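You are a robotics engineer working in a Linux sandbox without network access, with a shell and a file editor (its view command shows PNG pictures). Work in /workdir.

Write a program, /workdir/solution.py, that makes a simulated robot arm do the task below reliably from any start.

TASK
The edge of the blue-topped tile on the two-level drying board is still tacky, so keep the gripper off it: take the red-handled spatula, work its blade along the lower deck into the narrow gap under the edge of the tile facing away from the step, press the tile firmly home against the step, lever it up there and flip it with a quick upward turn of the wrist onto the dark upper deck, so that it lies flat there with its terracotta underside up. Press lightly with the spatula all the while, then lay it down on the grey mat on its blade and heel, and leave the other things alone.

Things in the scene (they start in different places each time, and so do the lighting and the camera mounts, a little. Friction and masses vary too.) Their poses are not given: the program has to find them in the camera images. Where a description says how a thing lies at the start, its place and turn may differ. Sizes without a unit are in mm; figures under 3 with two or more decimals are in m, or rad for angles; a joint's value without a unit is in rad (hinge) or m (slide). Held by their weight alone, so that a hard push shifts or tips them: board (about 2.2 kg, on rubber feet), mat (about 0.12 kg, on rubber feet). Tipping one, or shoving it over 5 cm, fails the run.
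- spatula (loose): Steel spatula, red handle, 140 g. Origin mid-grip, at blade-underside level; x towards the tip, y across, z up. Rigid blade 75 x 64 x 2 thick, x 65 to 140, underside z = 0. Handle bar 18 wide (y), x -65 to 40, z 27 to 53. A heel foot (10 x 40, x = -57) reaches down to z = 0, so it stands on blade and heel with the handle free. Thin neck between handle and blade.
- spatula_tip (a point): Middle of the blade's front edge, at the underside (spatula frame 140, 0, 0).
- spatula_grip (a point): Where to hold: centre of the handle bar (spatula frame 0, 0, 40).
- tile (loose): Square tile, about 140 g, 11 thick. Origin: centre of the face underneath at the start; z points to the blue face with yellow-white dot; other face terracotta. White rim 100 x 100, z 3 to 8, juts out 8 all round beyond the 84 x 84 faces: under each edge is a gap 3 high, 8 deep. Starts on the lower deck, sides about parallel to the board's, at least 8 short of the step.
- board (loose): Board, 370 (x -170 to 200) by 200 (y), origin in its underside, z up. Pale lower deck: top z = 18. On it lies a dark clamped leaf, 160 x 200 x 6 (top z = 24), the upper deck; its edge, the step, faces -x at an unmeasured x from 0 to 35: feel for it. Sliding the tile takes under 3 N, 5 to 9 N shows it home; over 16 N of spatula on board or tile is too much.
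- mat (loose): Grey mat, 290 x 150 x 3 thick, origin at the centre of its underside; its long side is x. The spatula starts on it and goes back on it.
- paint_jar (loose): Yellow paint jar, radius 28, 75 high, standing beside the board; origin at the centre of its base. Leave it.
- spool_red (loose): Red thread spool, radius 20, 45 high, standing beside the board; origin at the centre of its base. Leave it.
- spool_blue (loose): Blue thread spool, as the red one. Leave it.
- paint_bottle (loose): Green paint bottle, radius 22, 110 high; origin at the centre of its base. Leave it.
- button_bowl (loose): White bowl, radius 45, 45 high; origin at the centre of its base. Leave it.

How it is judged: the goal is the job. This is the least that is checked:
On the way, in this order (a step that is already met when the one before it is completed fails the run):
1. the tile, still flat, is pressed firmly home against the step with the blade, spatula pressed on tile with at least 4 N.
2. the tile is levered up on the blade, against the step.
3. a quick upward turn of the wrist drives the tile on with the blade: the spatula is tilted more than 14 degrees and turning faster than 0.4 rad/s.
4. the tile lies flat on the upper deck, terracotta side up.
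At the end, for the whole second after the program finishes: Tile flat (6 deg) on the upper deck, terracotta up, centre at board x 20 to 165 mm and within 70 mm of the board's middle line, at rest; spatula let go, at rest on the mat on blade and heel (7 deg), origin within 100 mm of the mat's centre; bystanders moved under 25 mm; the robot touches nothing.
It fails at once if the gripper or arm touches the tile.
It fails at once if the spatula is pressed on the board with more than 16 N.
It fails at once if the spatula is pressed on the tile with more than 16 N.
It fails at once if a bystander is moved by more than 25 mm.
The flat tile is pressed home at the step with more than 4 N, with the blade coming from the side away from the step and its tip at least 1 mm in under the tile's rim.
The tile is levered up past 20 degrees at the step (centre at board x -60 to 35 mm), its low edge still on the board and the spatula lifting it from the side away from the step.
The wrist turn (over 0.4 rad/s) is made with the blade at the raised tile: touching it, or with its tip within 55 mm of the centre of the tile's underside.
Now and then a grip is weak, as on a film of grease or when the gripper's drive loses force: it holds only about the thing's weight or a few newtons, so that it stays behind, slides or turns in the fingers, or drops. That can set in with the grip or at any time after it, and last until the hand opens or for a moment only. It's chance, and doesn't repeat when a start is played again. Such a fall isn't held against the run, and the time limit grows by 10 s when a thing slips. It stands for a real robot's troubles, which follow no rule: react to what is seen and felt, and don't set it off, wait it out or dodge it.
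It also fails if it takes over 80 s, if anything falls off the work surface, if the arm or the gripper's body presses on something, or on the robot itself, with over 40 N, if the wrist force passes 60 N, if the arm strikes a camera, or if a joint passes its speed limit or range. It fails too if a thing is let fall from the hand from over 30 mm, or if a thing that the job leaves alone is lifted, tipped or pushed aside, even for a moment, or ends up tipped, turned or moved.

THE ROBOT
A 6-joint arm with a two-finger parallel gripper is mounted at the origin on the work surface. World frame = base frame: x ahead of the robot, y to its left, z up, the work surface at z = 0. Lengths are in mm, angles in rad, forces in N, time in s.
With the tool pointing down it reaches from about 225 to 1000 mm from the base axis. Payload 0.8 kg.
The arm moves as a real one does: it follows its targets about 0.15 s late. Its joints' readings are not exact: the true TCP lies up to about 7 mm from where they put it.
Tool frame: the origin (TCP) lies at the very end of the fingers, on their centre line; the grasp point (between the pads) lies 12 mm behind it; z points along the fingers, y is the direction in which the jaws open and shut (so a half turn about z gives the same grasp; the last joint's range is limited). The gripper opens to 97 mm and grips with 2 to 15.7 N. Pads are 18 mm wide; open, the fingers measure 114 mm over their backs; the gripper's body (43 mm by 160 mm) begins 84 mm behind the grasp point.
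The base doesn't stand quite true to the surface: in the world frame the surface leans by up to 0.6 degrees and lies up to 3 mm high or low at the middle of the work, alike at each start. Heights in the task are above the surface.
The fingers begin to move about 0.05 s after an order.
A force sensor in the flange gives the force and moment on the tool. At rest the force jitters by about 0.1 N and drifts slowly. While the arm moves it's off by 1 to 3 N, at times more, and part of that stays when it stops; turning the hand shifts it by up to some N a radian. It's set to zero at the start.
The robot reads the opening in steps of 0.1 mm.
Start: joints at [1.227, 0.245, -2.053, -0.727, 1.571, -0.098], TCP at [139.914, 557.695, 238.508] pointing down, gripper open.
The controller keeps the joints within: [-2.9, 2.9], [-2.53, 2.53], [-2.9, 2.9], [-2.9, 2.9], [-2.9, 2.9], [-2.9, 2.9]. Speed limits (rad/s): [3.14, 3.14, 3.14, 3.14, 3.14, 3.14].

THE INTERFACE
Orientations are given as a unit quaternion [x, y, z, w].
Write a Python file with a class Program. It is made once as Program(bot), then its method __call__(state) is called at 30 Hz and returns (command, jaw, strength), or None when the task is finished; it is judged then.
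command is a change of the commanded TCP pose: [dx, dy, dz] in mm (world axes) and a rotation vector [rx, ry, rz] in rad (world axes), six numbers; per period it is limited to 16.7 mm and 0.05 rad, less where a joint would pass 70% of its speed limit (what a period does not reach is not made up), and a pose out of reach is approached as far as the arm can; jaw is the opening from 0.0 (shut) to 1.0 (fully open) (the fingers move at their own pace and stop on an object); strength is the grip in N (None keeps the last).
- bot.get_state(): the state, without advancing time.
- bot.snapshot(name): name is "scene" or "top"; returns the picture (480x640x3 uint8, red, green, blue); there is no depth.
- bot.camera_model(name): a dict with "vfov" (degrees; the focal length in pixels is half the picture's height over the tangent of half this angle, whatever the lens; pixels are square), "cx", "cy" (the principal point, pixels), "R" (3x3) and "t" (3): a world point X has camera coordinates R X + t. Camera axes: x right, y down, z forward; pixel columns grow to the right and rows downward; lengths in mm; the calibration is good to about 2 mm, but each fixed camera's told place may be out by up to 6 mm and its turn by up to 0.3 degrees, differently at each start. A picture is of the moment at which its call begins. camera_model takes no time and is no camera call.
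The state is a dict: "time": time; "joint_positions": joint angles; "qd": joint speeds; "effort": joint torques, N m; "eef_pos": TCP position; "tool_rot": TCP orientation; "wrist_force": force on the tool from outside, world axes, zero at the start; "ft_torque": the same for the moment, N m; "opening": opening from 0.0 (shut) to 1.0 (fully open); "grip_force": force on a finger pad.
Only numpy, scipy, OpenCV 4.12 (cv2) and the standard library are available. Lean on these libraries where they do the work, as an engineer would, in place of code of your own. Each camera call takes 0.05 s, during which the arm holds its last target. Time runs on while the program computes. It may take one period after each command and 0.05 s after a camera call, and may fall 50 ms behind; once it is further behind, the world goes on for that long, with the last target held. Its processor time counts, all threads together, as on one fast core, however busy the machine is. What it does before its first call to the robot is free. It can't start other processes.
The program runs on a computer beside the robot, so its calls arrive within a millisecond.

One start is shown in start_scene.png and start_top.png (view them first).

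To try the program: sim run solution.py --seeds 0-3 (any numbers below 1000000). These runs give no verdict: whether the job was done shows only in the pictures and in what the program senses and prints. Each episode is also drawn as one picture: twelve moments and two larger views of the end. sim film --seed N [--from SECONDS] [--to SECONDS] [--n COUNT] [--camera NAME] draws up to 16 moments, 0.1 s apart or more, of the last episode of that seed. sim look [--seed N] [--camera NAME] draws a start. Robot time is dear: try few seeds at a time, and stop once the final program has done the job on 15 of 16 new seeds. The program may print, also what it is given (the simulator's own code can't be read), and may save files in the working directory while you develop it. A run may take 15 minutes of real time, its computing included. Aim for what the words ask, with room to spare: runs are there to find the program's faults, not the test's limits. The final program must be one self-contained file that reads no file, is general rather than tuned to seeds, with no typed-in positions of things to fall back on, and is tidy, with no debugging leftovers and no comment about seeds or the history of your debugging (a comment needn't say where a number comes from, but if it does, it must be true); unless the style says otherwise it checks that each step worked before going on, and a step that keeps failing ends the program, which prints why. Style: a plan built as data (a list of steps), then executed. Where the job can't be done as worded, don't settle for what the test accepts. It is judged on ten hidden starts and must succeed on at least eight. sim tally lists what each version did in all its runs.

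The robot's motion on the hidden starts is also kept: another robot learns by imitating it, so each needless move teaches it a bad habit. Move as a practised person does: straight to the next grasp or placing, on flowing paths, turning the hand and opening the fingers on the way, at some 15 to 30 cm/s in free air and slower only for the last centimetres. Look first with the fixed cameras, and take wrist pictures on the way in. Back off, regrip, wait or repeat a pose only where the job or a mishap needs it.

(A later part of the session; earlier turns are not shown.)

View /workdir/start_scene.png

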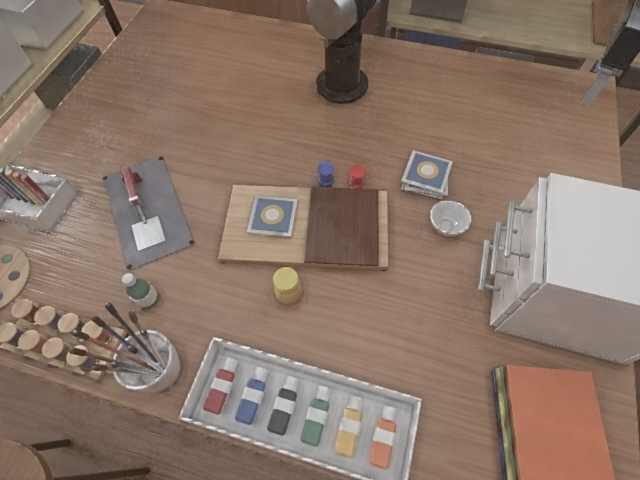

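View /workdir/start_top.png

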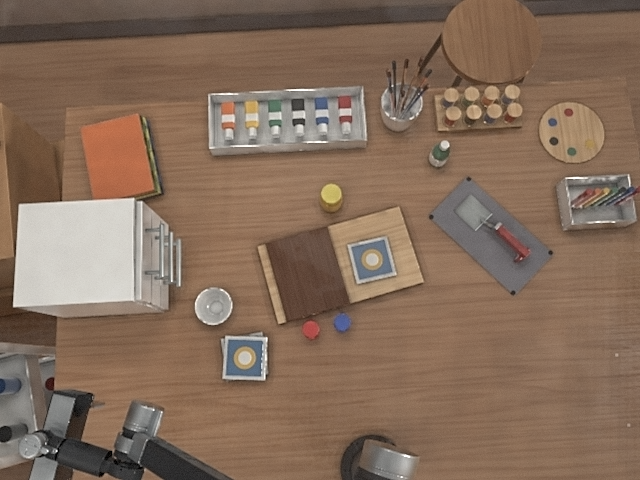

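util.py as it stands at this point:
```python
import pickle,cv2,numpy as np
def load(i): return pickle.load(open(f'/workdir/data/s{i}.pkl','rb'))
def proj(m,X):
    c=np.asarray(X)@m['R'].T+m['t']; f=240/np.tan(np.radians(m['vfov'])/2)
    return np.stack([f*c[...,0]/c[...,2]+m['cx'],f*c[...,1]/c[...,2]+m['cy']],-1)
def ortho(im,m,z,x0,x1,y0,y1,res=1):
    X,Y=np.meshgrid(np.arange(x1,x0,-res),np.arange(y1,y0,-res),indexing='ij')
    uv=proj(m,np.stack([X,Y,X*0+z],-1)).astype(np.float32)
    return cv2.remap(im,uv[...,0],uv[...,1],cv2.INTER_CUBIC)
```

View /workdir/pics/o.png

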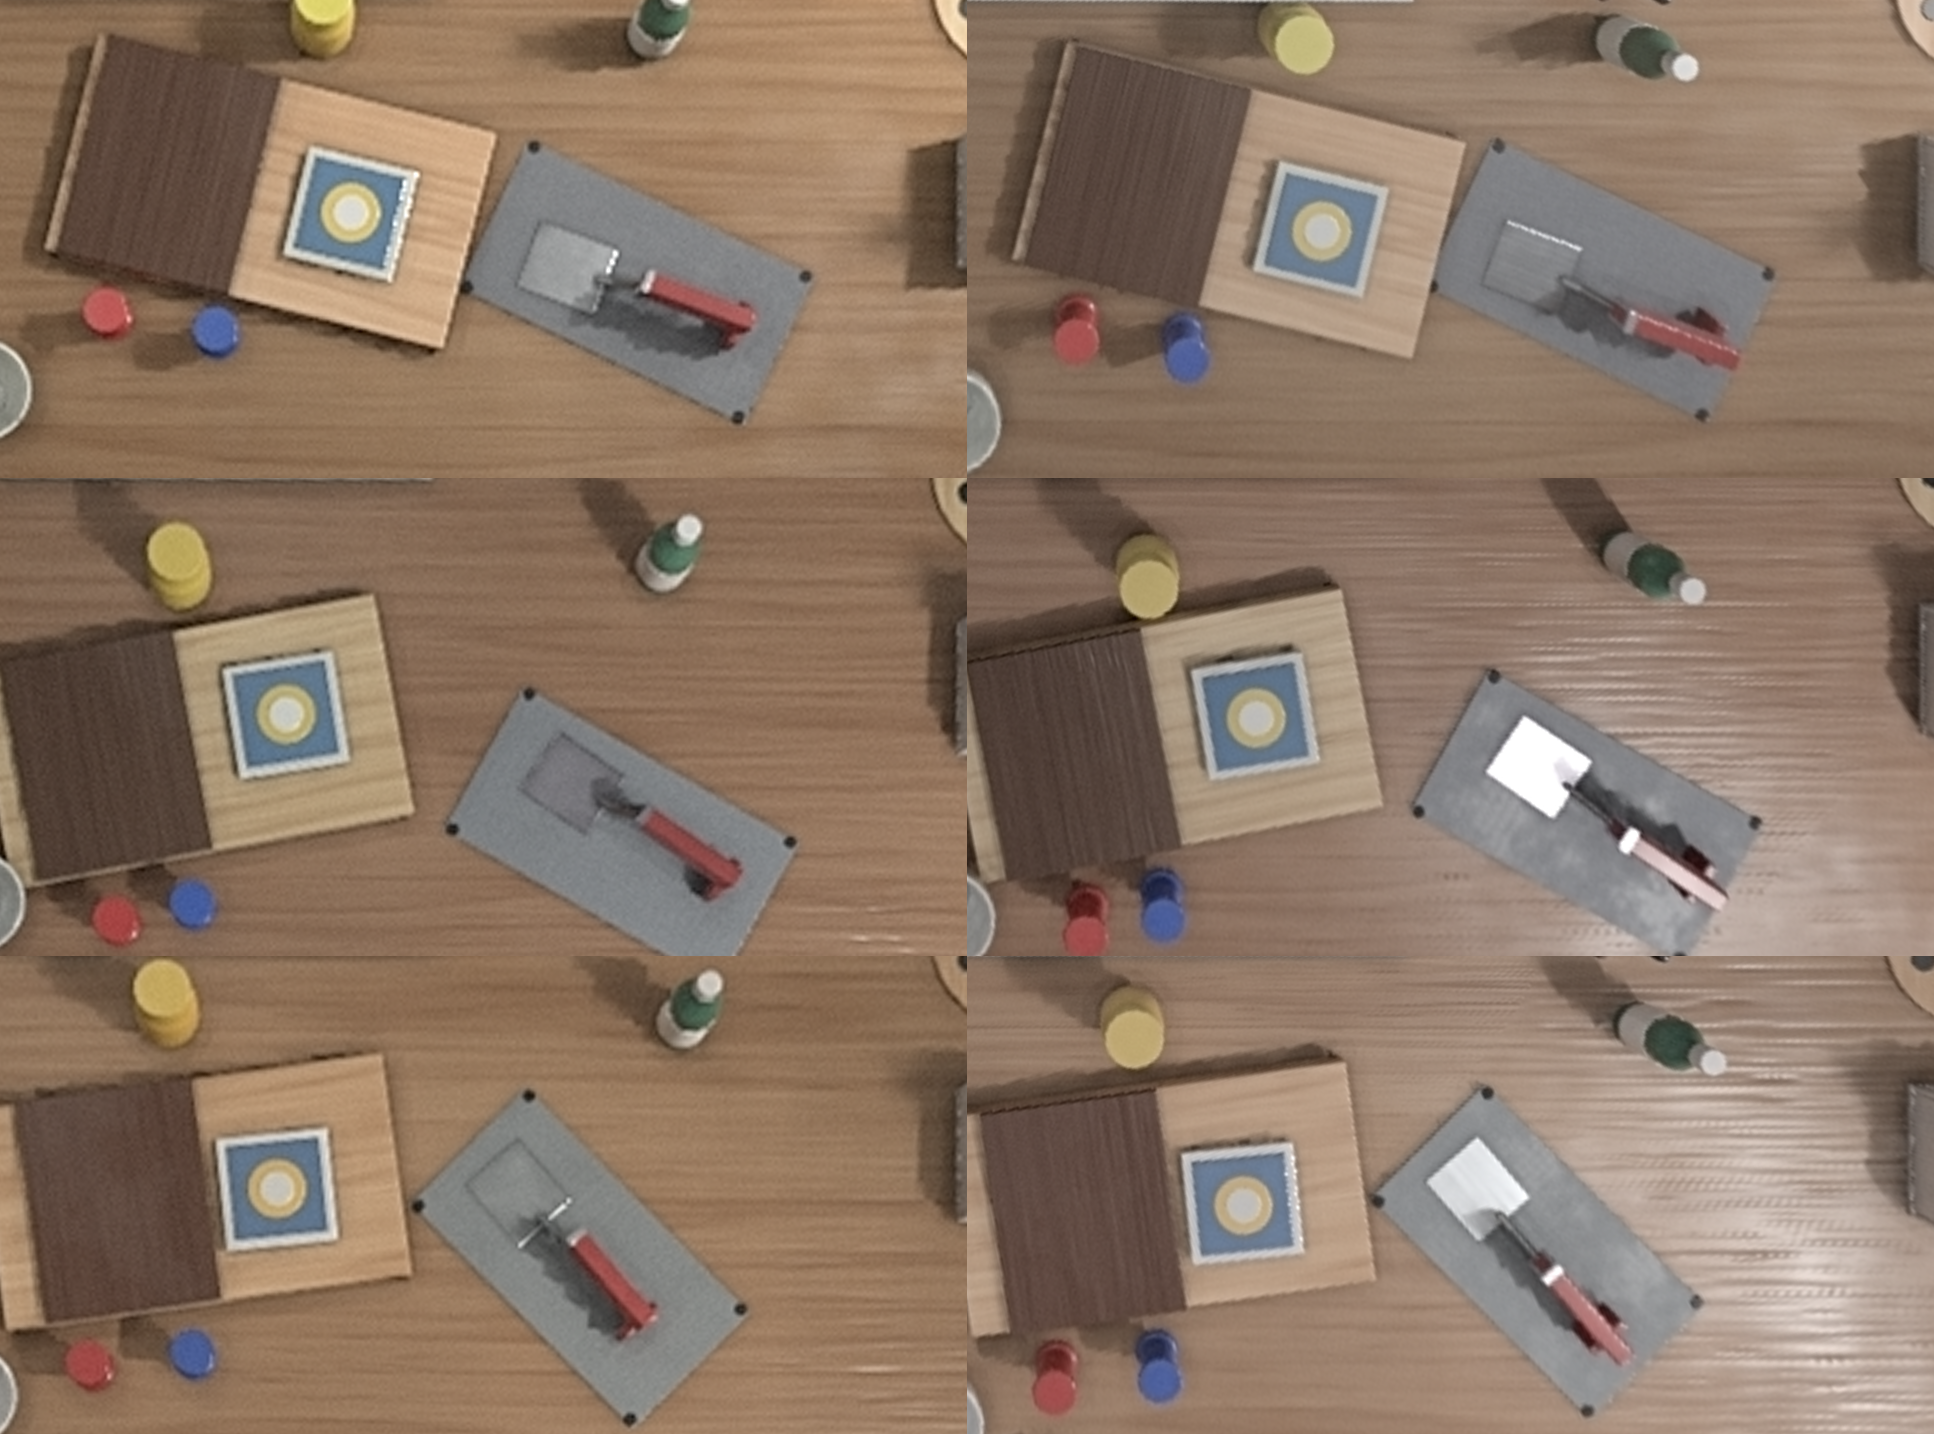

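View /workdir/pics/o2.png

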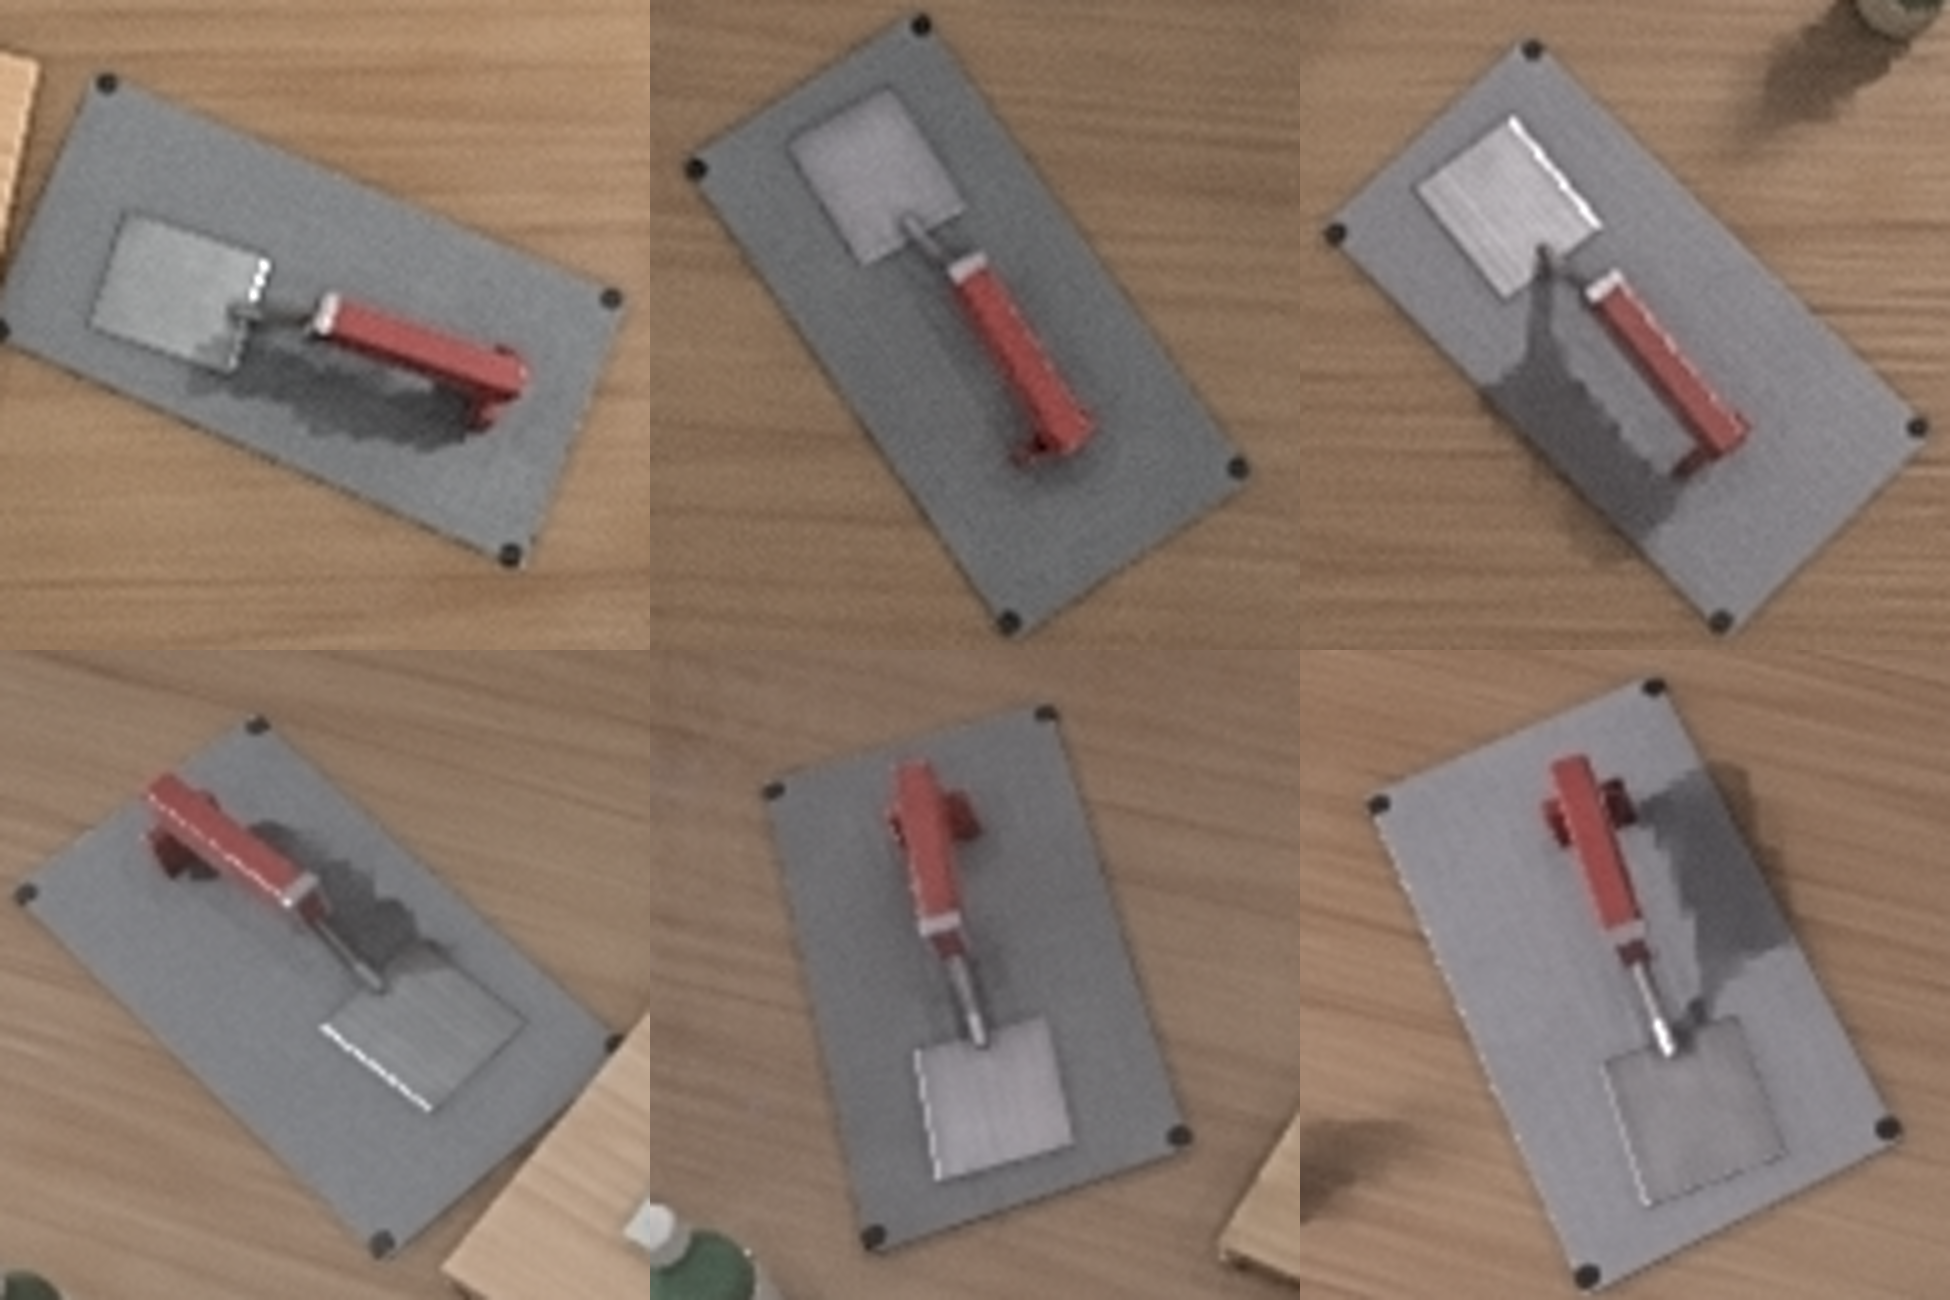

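```bash
cd /workdir; python3 - <<'E'
from util import *
rows=[]
for i,n in ((0,'top'),(5,'scene'),(9,'scene'),(7,'top'),(9,'top'),(6,'top')):
    d=load(i)
    o=ortho(*d[n],20,200,850,-650,450,2.3).astype(np.float32)
    o=cv2.GaussianBlur(o,(0,0),.7)
    R,G,B=o.transpose(2,0,1); S=R+G+B+10
    f=lambda a,lo,hi: cv2.applyColorMap(np.uint8(np.clip((a-lo)/(hi-lo),0,1)*255),cv2.COLORMAP_TURBO)
    rows.append(np.hstack([np.uint8(o[:,:,::-1]),f((R-2*G+B)/S,-.1,.3),f((B-R)/S,-.3,.3),f(S/3,0,255)]))
cv2.imwrite('pics/o.png',np.vstack(rows))
E
```

View /workdir/pics/o.png

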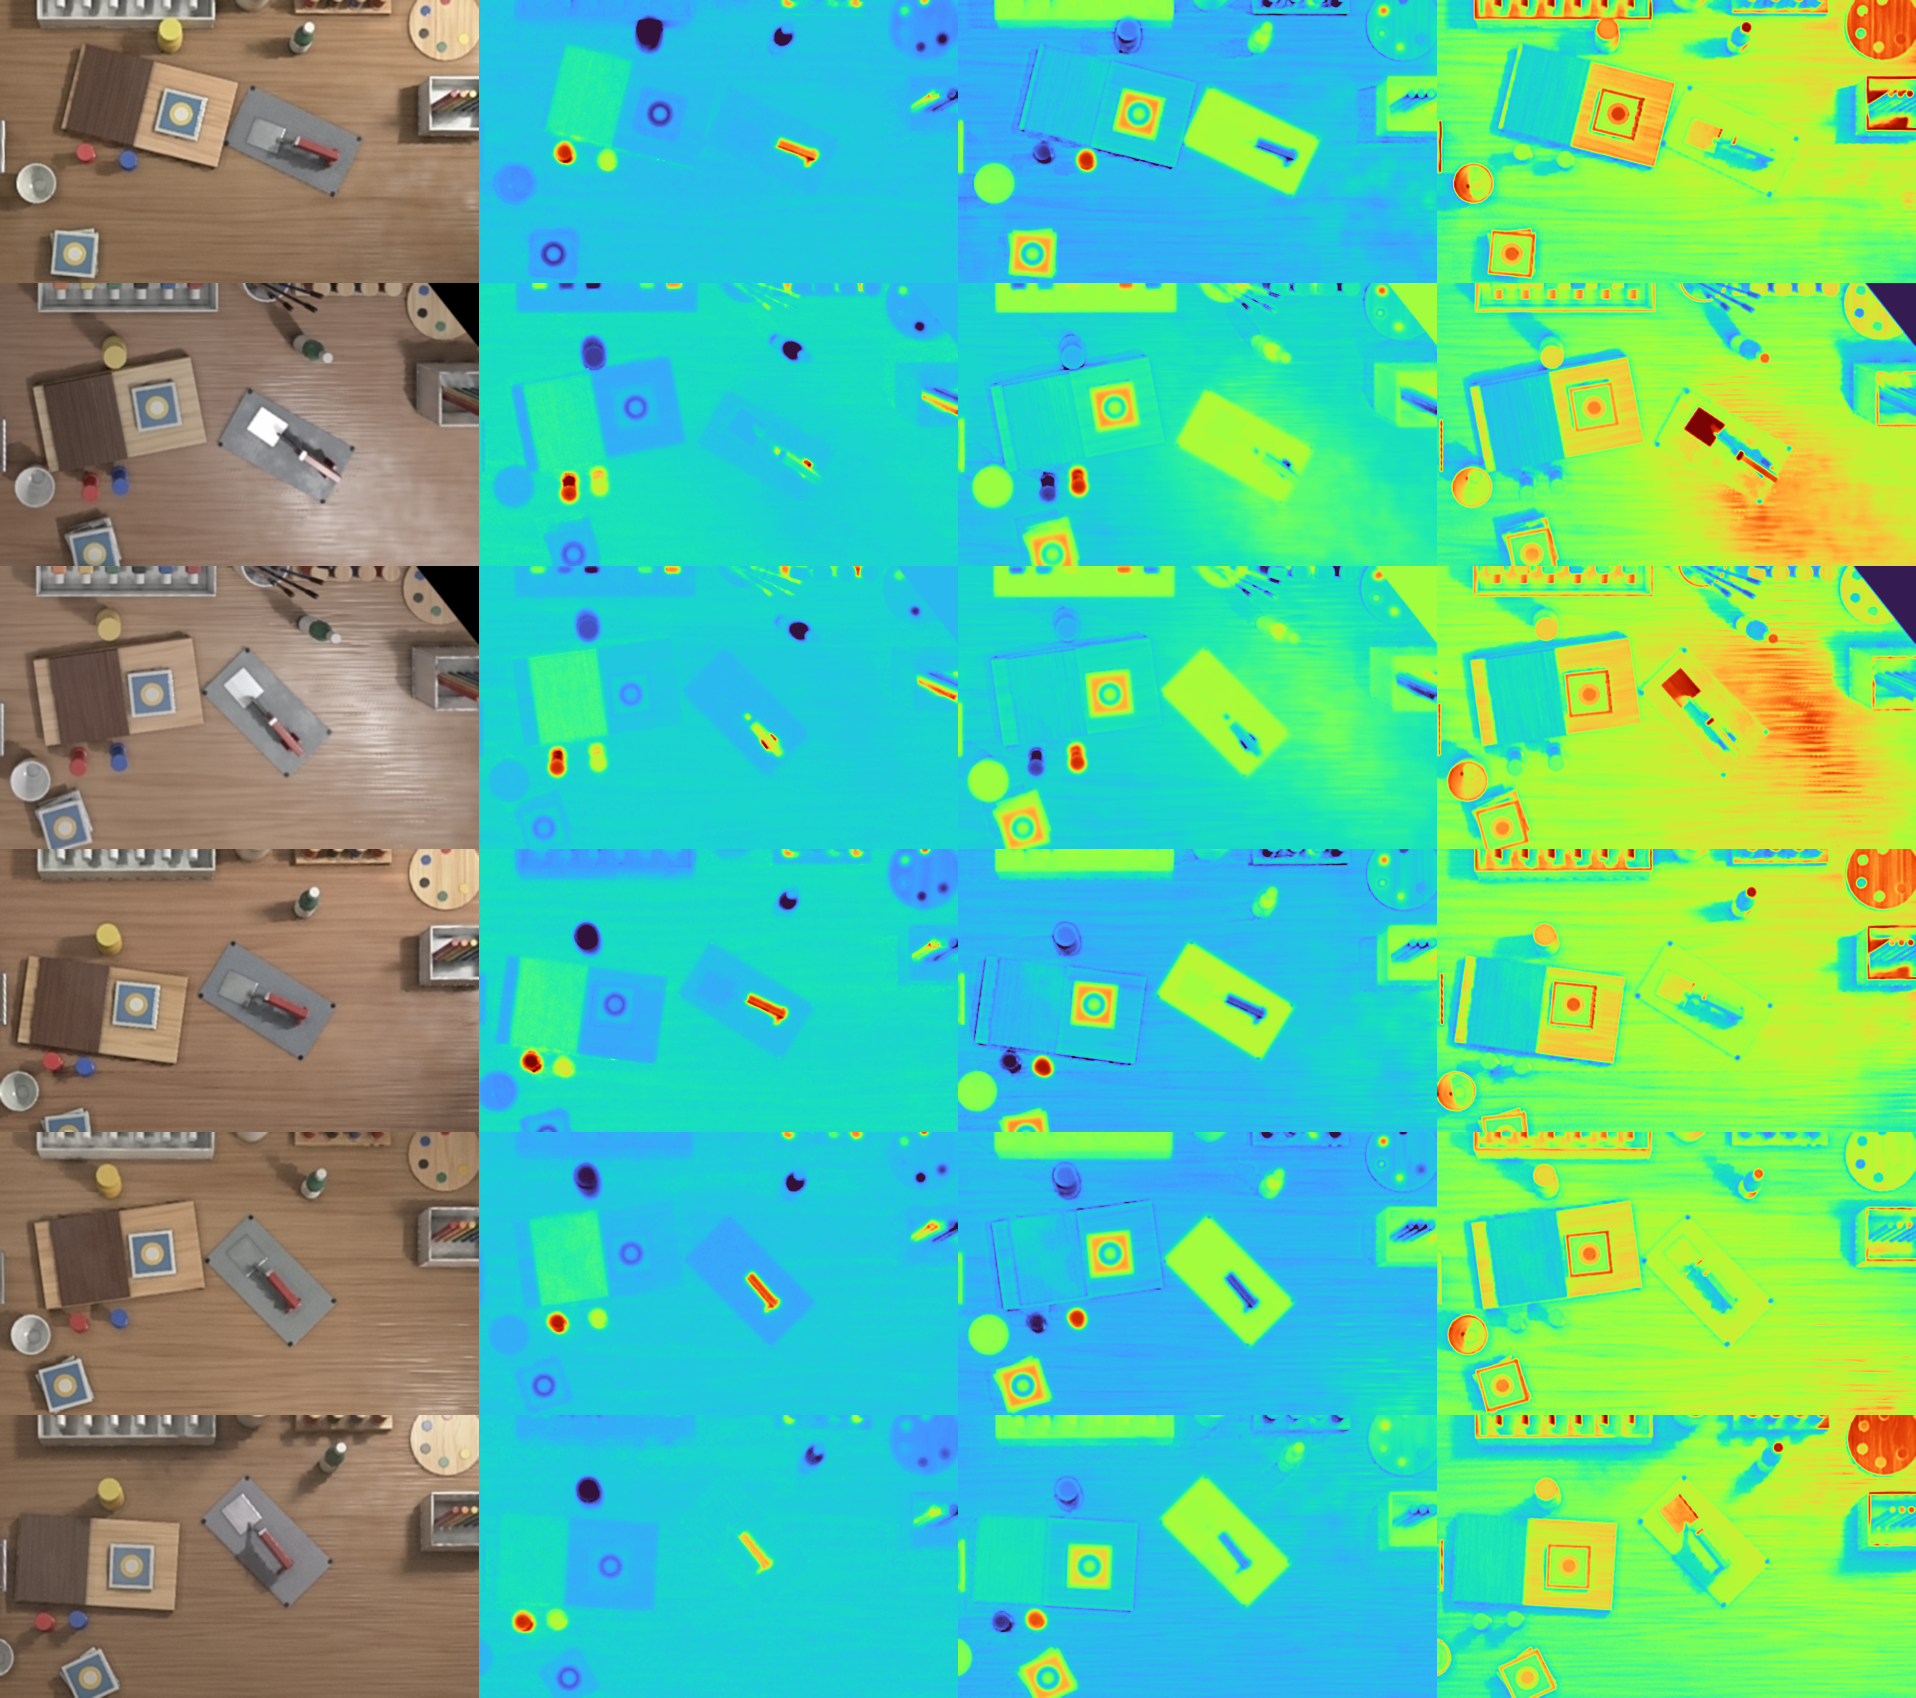

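```bash
cd /workdir; cat > vis.py <<'E'
import cv2
import numpy as np
from scipy.ndimage import gaussian_filter1d
from scipy.optimize import least_squares
from scipy.spatial.transform import Rotation

# ---------------------------------------------------------------- geometry
MAT_TOP, DECK, UPPER_DECK = 3.0, 18.0, 24.0
TILE_THICK, TILE_FACE, TILE_RIM = 11.0, 42.0, 50.0   # face and rim: half widths
TIP = np.array([140.0, 0.0, 0.0])


class StepFailed(Exception):
    """A step did not have the effect it should have."""


def frame(pos=(0, 0, 0), yaw=0.0, pitch=0.0, roll=0.0):
    """4x4 pose; positive pitch lowers the x axis."""
    pose = np.eye(4)
    pose[:3, :3] = Rotation.from_euler("ZYX", [yaw, pitch, roll]).as_matrix()
    pose[:3, 3] = pos
    return pose


def angles(pose):
    """Yaw, pitch and roll of a pose."""
    return Rotation.from_matrix(pose[:3, :3]).as_euler("ZYX")


def apply(pose, points):
    return np.asarray(points, float) @ pose[:3, :3].T + pose[:3, 3]


def rectangle(x0, x1, half_width, z):
    """The four sides of a level rectangle, as pairs of points."""
    c = [(x0, -half_width, z), (x1, -half_width, z), (x1, half_width, z), (x0, half_width, z)]
    return [(c[i], c[(i + 1) % 4]) for i in range(4)]


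TILE_EDGES = rectangle(-TILE_FACE, TILE_FACE, TILE_FACE, TILE_THICK)
MAT_EDGES = rectangle(-145, 145, 75, 0)
LEAF_EDGES = rectangle(0, 160, 100, UPPER_DECK - DECK)
BLADE_EDGES = rectangle(65, 140, 32, 1)
HANDLE_EDGES = rectangle(-65, 33, 9, 53)


# ---------------------------------------------------------------- vision
def redness(rgb):
    return (rgb @ np.float32([1, -2, 1])) / (rgb @ np.ones(3, np.float32) + 10)


def blueness(rgb):
    return (rgb @ np.float32([-1, 0, 1])) / (rgb @ np.ones(3, np.float32) + 10)


class Camera:
    """A fixed camera and its latest picture."""

    def __init__(self, bot, name):
        model = bot.camera_model(name)
        self.bot, self.name = bot, name
        self.focal = 240 / np.tan(np.radians(model["vfov"]) / 2)
        self.centre = np.array([model["cx"], model["cy"]])
        self.from_world = np.eye(4)
        self.from_world[:3, :3], self.from_world[:3, 3] = model["R"], model["t"]
        self.image = None

    def shoot(self):
        self.image = self.bot.snapshot(self.name).astype(np.float32)

    def project(self, points):
        p = apply(self.from_world, points)
        return self.focal * p[..., :2] / p[..., 2:] + self.centre

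    def at_pixels(self, uv):
        grid = uv.reshape(-1, uv.shape[-2], 2).astype(np.float32)
        return cv2.remap(self.image, grid, None, cv2.INTER_LINEAR).reshape(*uv.shape[:-1], 3)

    def patch(self, pose, xs, ys, z=0.0):
        """Colours on the grid xs by ys at height z of a frame."""
        x, y = np.meshgrid(xs, ys, indexing="ij")
        return self.at_pixels(self.project(apply(pose, np.stack([x, y, np.full(x.shape, z)], -1))))

    def blobs(self, z, measure, levels, size, slack):
        """Poses (x along the long side) of patches of a colour and size at height z, best first."""
        cell = 2.5
        xs, ys = np.arange(100, 950, cell), np.arange(-750, 750, cell)
        value = cv2.GaussianBlur(measure(self.patch(np.eye(4), xs, ys, z)), (0, 0), 0.8)
        found = []
        for level in levels:
            mask = cv2.morphologyEx(np.uint8(value > level), cv2.MORPH_OPEN, np.ones((3, 3)))
            for contour in cv2.findContours(mask, cv2.RETR_EXTERNAL, cv2.CHAIN_APPROX_SIMPLE)[0]:
                (col, row), sides, turn = cv2.minAreaRect(contour)
                misfit = np.abs((np.sort(sides)[::-1] + 1) * cell - size) / slack
                if misfit.max() < 1:
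                    yaw = np.radians((90 if sides[0] >= sides[1] else 0) - turn)
                    found.append((misfit.sum(), frame((xs[0] + row * cell, ys[0] + col * cell, z), yaw)))
        return [pose for _, pose in sorted(found, key=lambda item: item[0])]


def edge_pieces(edges, length=16.0):
    """Cut edges into short pieces of five points each, keeping clear of the corners."""
    pieces = []
    for a, b in np.array(edges, float):
        span = np.linalg.norm(b - a)
        count = max(1, round(span / length))
        along = np.linspace(3 / span, 1 - 3 / span, 5 * count)
        pieces.append((a + along[:, None] * (b - a)).reshape(count, 5, 3))
    return np.concatenate(pieces)


def seek_edges(camera, pieces, reach):
    """For each piece: the best colour edge within reach pixels, its normal and its contrast."""
    uv = camera.project(pieces)
    normal = (uv[:, -1] - uv[:, 0])[:, ::-1] * [1, -1]
    normal /= np.linalg.norm(normal, axis=1, keepdims=True)
    offsets = np.arange(-reach - 2, reach + 2.01, 0.25)
    colours = camera.at_pixels(uv[:, :, None] + offsets[:, None] * normal[:, None, None]).mean(1)
    contrast = 4 * np.linalg.norm(gaussian_filter1d(colours, 2.0, axis=1, order=1, mode="nearest"), axis=2)
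    best = (contrast * np.exp(-0.5 * (offsets / reach) ** 2) * (abs(offsets) <= reach)).argmax(1)
    return uv[:, 2] + offsets[best, None] * normal, normal, contrast[np.arange(len(best)), best]


def fit_edges(cameras, edges, pose, free=(0, 1, 3), reaches=(4, 2.5, 1.5)):
    """Refine a pose so that a model's edges fall on those in the pictures.

    free picks from (x, y, z, yaw, pitch, roll) in the model's own frame.
    Returns the pose and the share of the edges that the pictures confirm.
    """
    pieces = edge_pieces(edges)

    def moved(values):
        change = np.zeros(6)
        change[list(free)] = values
        return pose @ frame(change[:3], *(change[3:] / 100))

    def misses(values):
        points = apply(moved(values), pieces[:, 2])
        return np.concatenate([((camera.project(points) - uv) * normal).sum(1)
                               for camera, (uv, normal, _) in zip(cameras, seen)])

    for reach in reaches:
        seen = [seek_edges(camera, apply(pose, pieces), reach) for camera in cameras]
        weight = np.clip(np.concatenate([contrast for _, _, contrast in seen]) / 15, 0, 1)
        best = least_squares(lambda v: np.r_[weight * misses(v), 0.02 * v], np.zeros(len(free)),
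                             loss="cauchy", f_scale=reach / 4, xtol=1e-2, ftol=1e-3).x
        support = np.mean(weight * (abs(misses(best)) < 0.8))
        pose = moved(best)
    return pose, support


def find_tile_and_step(camera):
    """The tile that has pale deck around it and the dark leaf ahead (+x), and the middle of the step."""
    across = np.linspace(-40, 40, 9)
    best = (1.4, None)
    for blob in camera.blobs(DECK + TILE_THICK, blueness, (0.04, 0.08), (84, 84), 14):
        for quarter in range(4):
            tile = blob @ frame((0, 0, -TILE_THICK), quarter * np.pi / 2)
            pale = np.median(camera.patch(tile, across, [-66, 66]).mean(2))
            dark = np.percentile(camera.patch(tile, np.linspace(140, 205, 8), across).mean(2), 90)
            best = max(best, (pale / (dark + 1), tile), key=lambda item: item[0])
    if best[1] is None:
        raise StepFailed("no blue-topped tile is seen on the lower deck")
    tile, _ = fit_edges([camera], TILE_EDGES, best[1], reaches=(2, 1.5))
    ahead = np.arange(46.0, 160.0)
    shade = camera.patch(tile, ahead, [-68, -64, 64, 68], UPPER_DECK - DECK).mean((1, 2))
    step = tile @ frame((ahead[gaussian_filter1d(shade, 4, order=1).argmin()], 0, 0))
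    aside = np.arange(-160.0, 161.0)
    slope = gaussian_filter1d(camera.patch(step, np.arange(-60, -10, 5), aside).mean((0, 2)), 3, order=1)
    step = step @ frame((0, aside[(slope[:-200] - slope[200:])[25:-25].argmax() + 125], 0))
    return tile, fit_edges([camera], LEAF_EDGES[3:], step, free=(0, 3), reaches=(6, 3, 1.5))[0]


def find_mat(camera):
    blobs = camera.blobs(MAT_TOP, blueness, (-0.08, -0.05, -0.025, 0.0), (290, 150), 20)
    if not blobs:
        raise StepFailed("the mat is not seen")
    return fit_edges([camera], MAT_EDGES, blobs[0])[0]
E
cat > t1.py <<'E'
from vis import *; from util import load
import time
class Bot:
    def __init__(s,d): s.d=d
    def camera_model(s,n): return s.d[n][1]
    def snapshot(s,n): return s.d[n][0]
np.set_printoptions(precision=1,suppress=True,linewidth=200)
def P(p): return np.r_[p[:2,3],np.degrees(angles(p)[0])]
inv=np.linalg.inv
if __name__=='__main__':
  for i in range(16):
    b=Bot(load(i)); T,S=Camera(b,'top'),Camera(b,'scene'); T.shoot(); S.shoot()
    t0=time.process_time()
    tile,step=find_tile_and_step(T); mat=find_mat(T); t1=time.process_time()-t0
    t2,s2=find_tile_and_step(S); m2,sup=fit_edges([S],MAT_EDGES,t2@inv(tile)@mat,reaches=(6,3,1.5))
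    print(i,P(step),P(inv(step)@tile),P(mat),'| d',P(t2)-P(tile),P(inv(step)@s2),P(m2)-P(mat),round(sup,2),round(t1,2))
E
python3 t1.py
```

```text
0 [612.  120.8  76.2] [-87.7   5.    0. ] [ 531.  -226.8   64.3] | d [-9.3 -2.8  0. ] [-4.4  9.4 -0.2] [-10.8  -2.9   0. ] 0.72 0.12
1 [537.8 212.5 102.8] [-81.   11.5   0.4] [ 561.4 -194.9   50.6] | d [10.5 -9.   0.1] [-11.9  -8.1   0.2] [ 6.  -9.5  0.2] 0.52 0.09
2 [583.9 162.   78.1] [-84.7 -10.9  -1.4] [ 520.6 -190.7   52.3] | d [-5.8  4.2  0.1] [2.2 7.7 0.1] [-7.   4.7 -0.2] 0.61 0.09
3 [530.7  83.6  92.4] [-74.   -2.1   1.6] [ 461.4 -254.6   52.4] | d [ 2.6  5.7 -0.1] [ 4.8 -2.9  0.1] [ 1.8  6.2 -0. ] 0.87 0.07
4 [534.1 136.3  80.4] [-87.6 -15.7   3.7] [ 483.7 -245.8   37.5] | d [3.5 1.2 0.1] [ 1.9 -2.   0.9] [ 6.2 -1.6 -0.4] 0.69 0.08
5 [545.1 177.2 100.6] [-86.   -4.9  -1.4] [ 461.4 -212.8   60.3] | d [ 4.  -1.2  0.4] [-1.9 -2.   0.4] [ 4.8 -3.4  0.9] 0.89 0.08
6 [513.3 248.2  86.7] [-99.9   6.8   1.3] [ 564.6 -166.4   44.8] | d [ 7.4  3.4 -0.3] [ 4.  -7.6 -0.1] [ 4.8  3.  -0. ] 0.92 0.08
7 [480.3 212.2  82.9] [-71.  -19.6   1.3] [ 505.3 -168.4   58.1] | d [-0.3  3.  -0.4] [ 3.   1.1 -0.9] [-3.8  5.  -0.5] 0.77 0.09
8 [476.7 191.1  98. ] [-101.6   -0.4   -2.6] [ 613.8 -201.6   62.1] | d [ 8.7  1.7 -0.1] [ 0.  -8.   0.2] [5.2 2.  0.1] 0.96 0.08
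9 [571.3 164.7  97.7] [-62.2  11.2  -2. ] [ 512.1 -175.2   44.8] | d [-7.3  2.7  0.2] [3.7 7.1 0.2] [-7.7  1.1  0.1] 0.79 0.08
10 [549.3  67.7  85. ] [-75.1  -1.6  -1. ] [ 467.1 -335.3   49.6] | d [5.  4.4 0.4] [ 4.3 -4.1  0.2] [ 5.2  5.4 -0.1] 0.83 0.08
11 [437.8 197.7  76.5] [-65.5 -19.1   2.8] [ 467.3 -253.5   63.8] | d [ 7.2 -2.9  0.1] [-2.4 -6.5  0.1] [ 4.  -2.2  0. ] 0.7 0.09
12 [555.1 111.8  80.5] [-86.6   4.7   2.8] [ 482.  -334.2   38.7] | d [ 5.4 -2.4 -0. ] [-1.4 -4.8 -0.3] [3.8 0.1 0.4] 0.8 0.1
13 [614.4 157.1  84.8] [-82.1   2.7   2.3] [ 461.  -217.5   39.7] | d [-6.1 -1.6 -0.3] [-2.2  5.6 -0.2] [-7.4 -2.4 -0.1] 0.67 0.09
14 [497.2 188.3  79.6] [-81.   13.9  -2.1] [ 517.4 -297.8   71.4] | d [ 5.  -0.6 -0. ] [ 0.2 -4.1  0.2] [2.  3.8 0.2] 0.83 0.09
15 [524.7 183.5  76.9] [-96.    8.7  -0.4] [ 462.3 -223.3   51.9] | d [ 4.3 -1.8 -0. ] [-1.5 -3.6 -0.3] [ 0.6 -0.1 -0. ] 0.8 0.08
```

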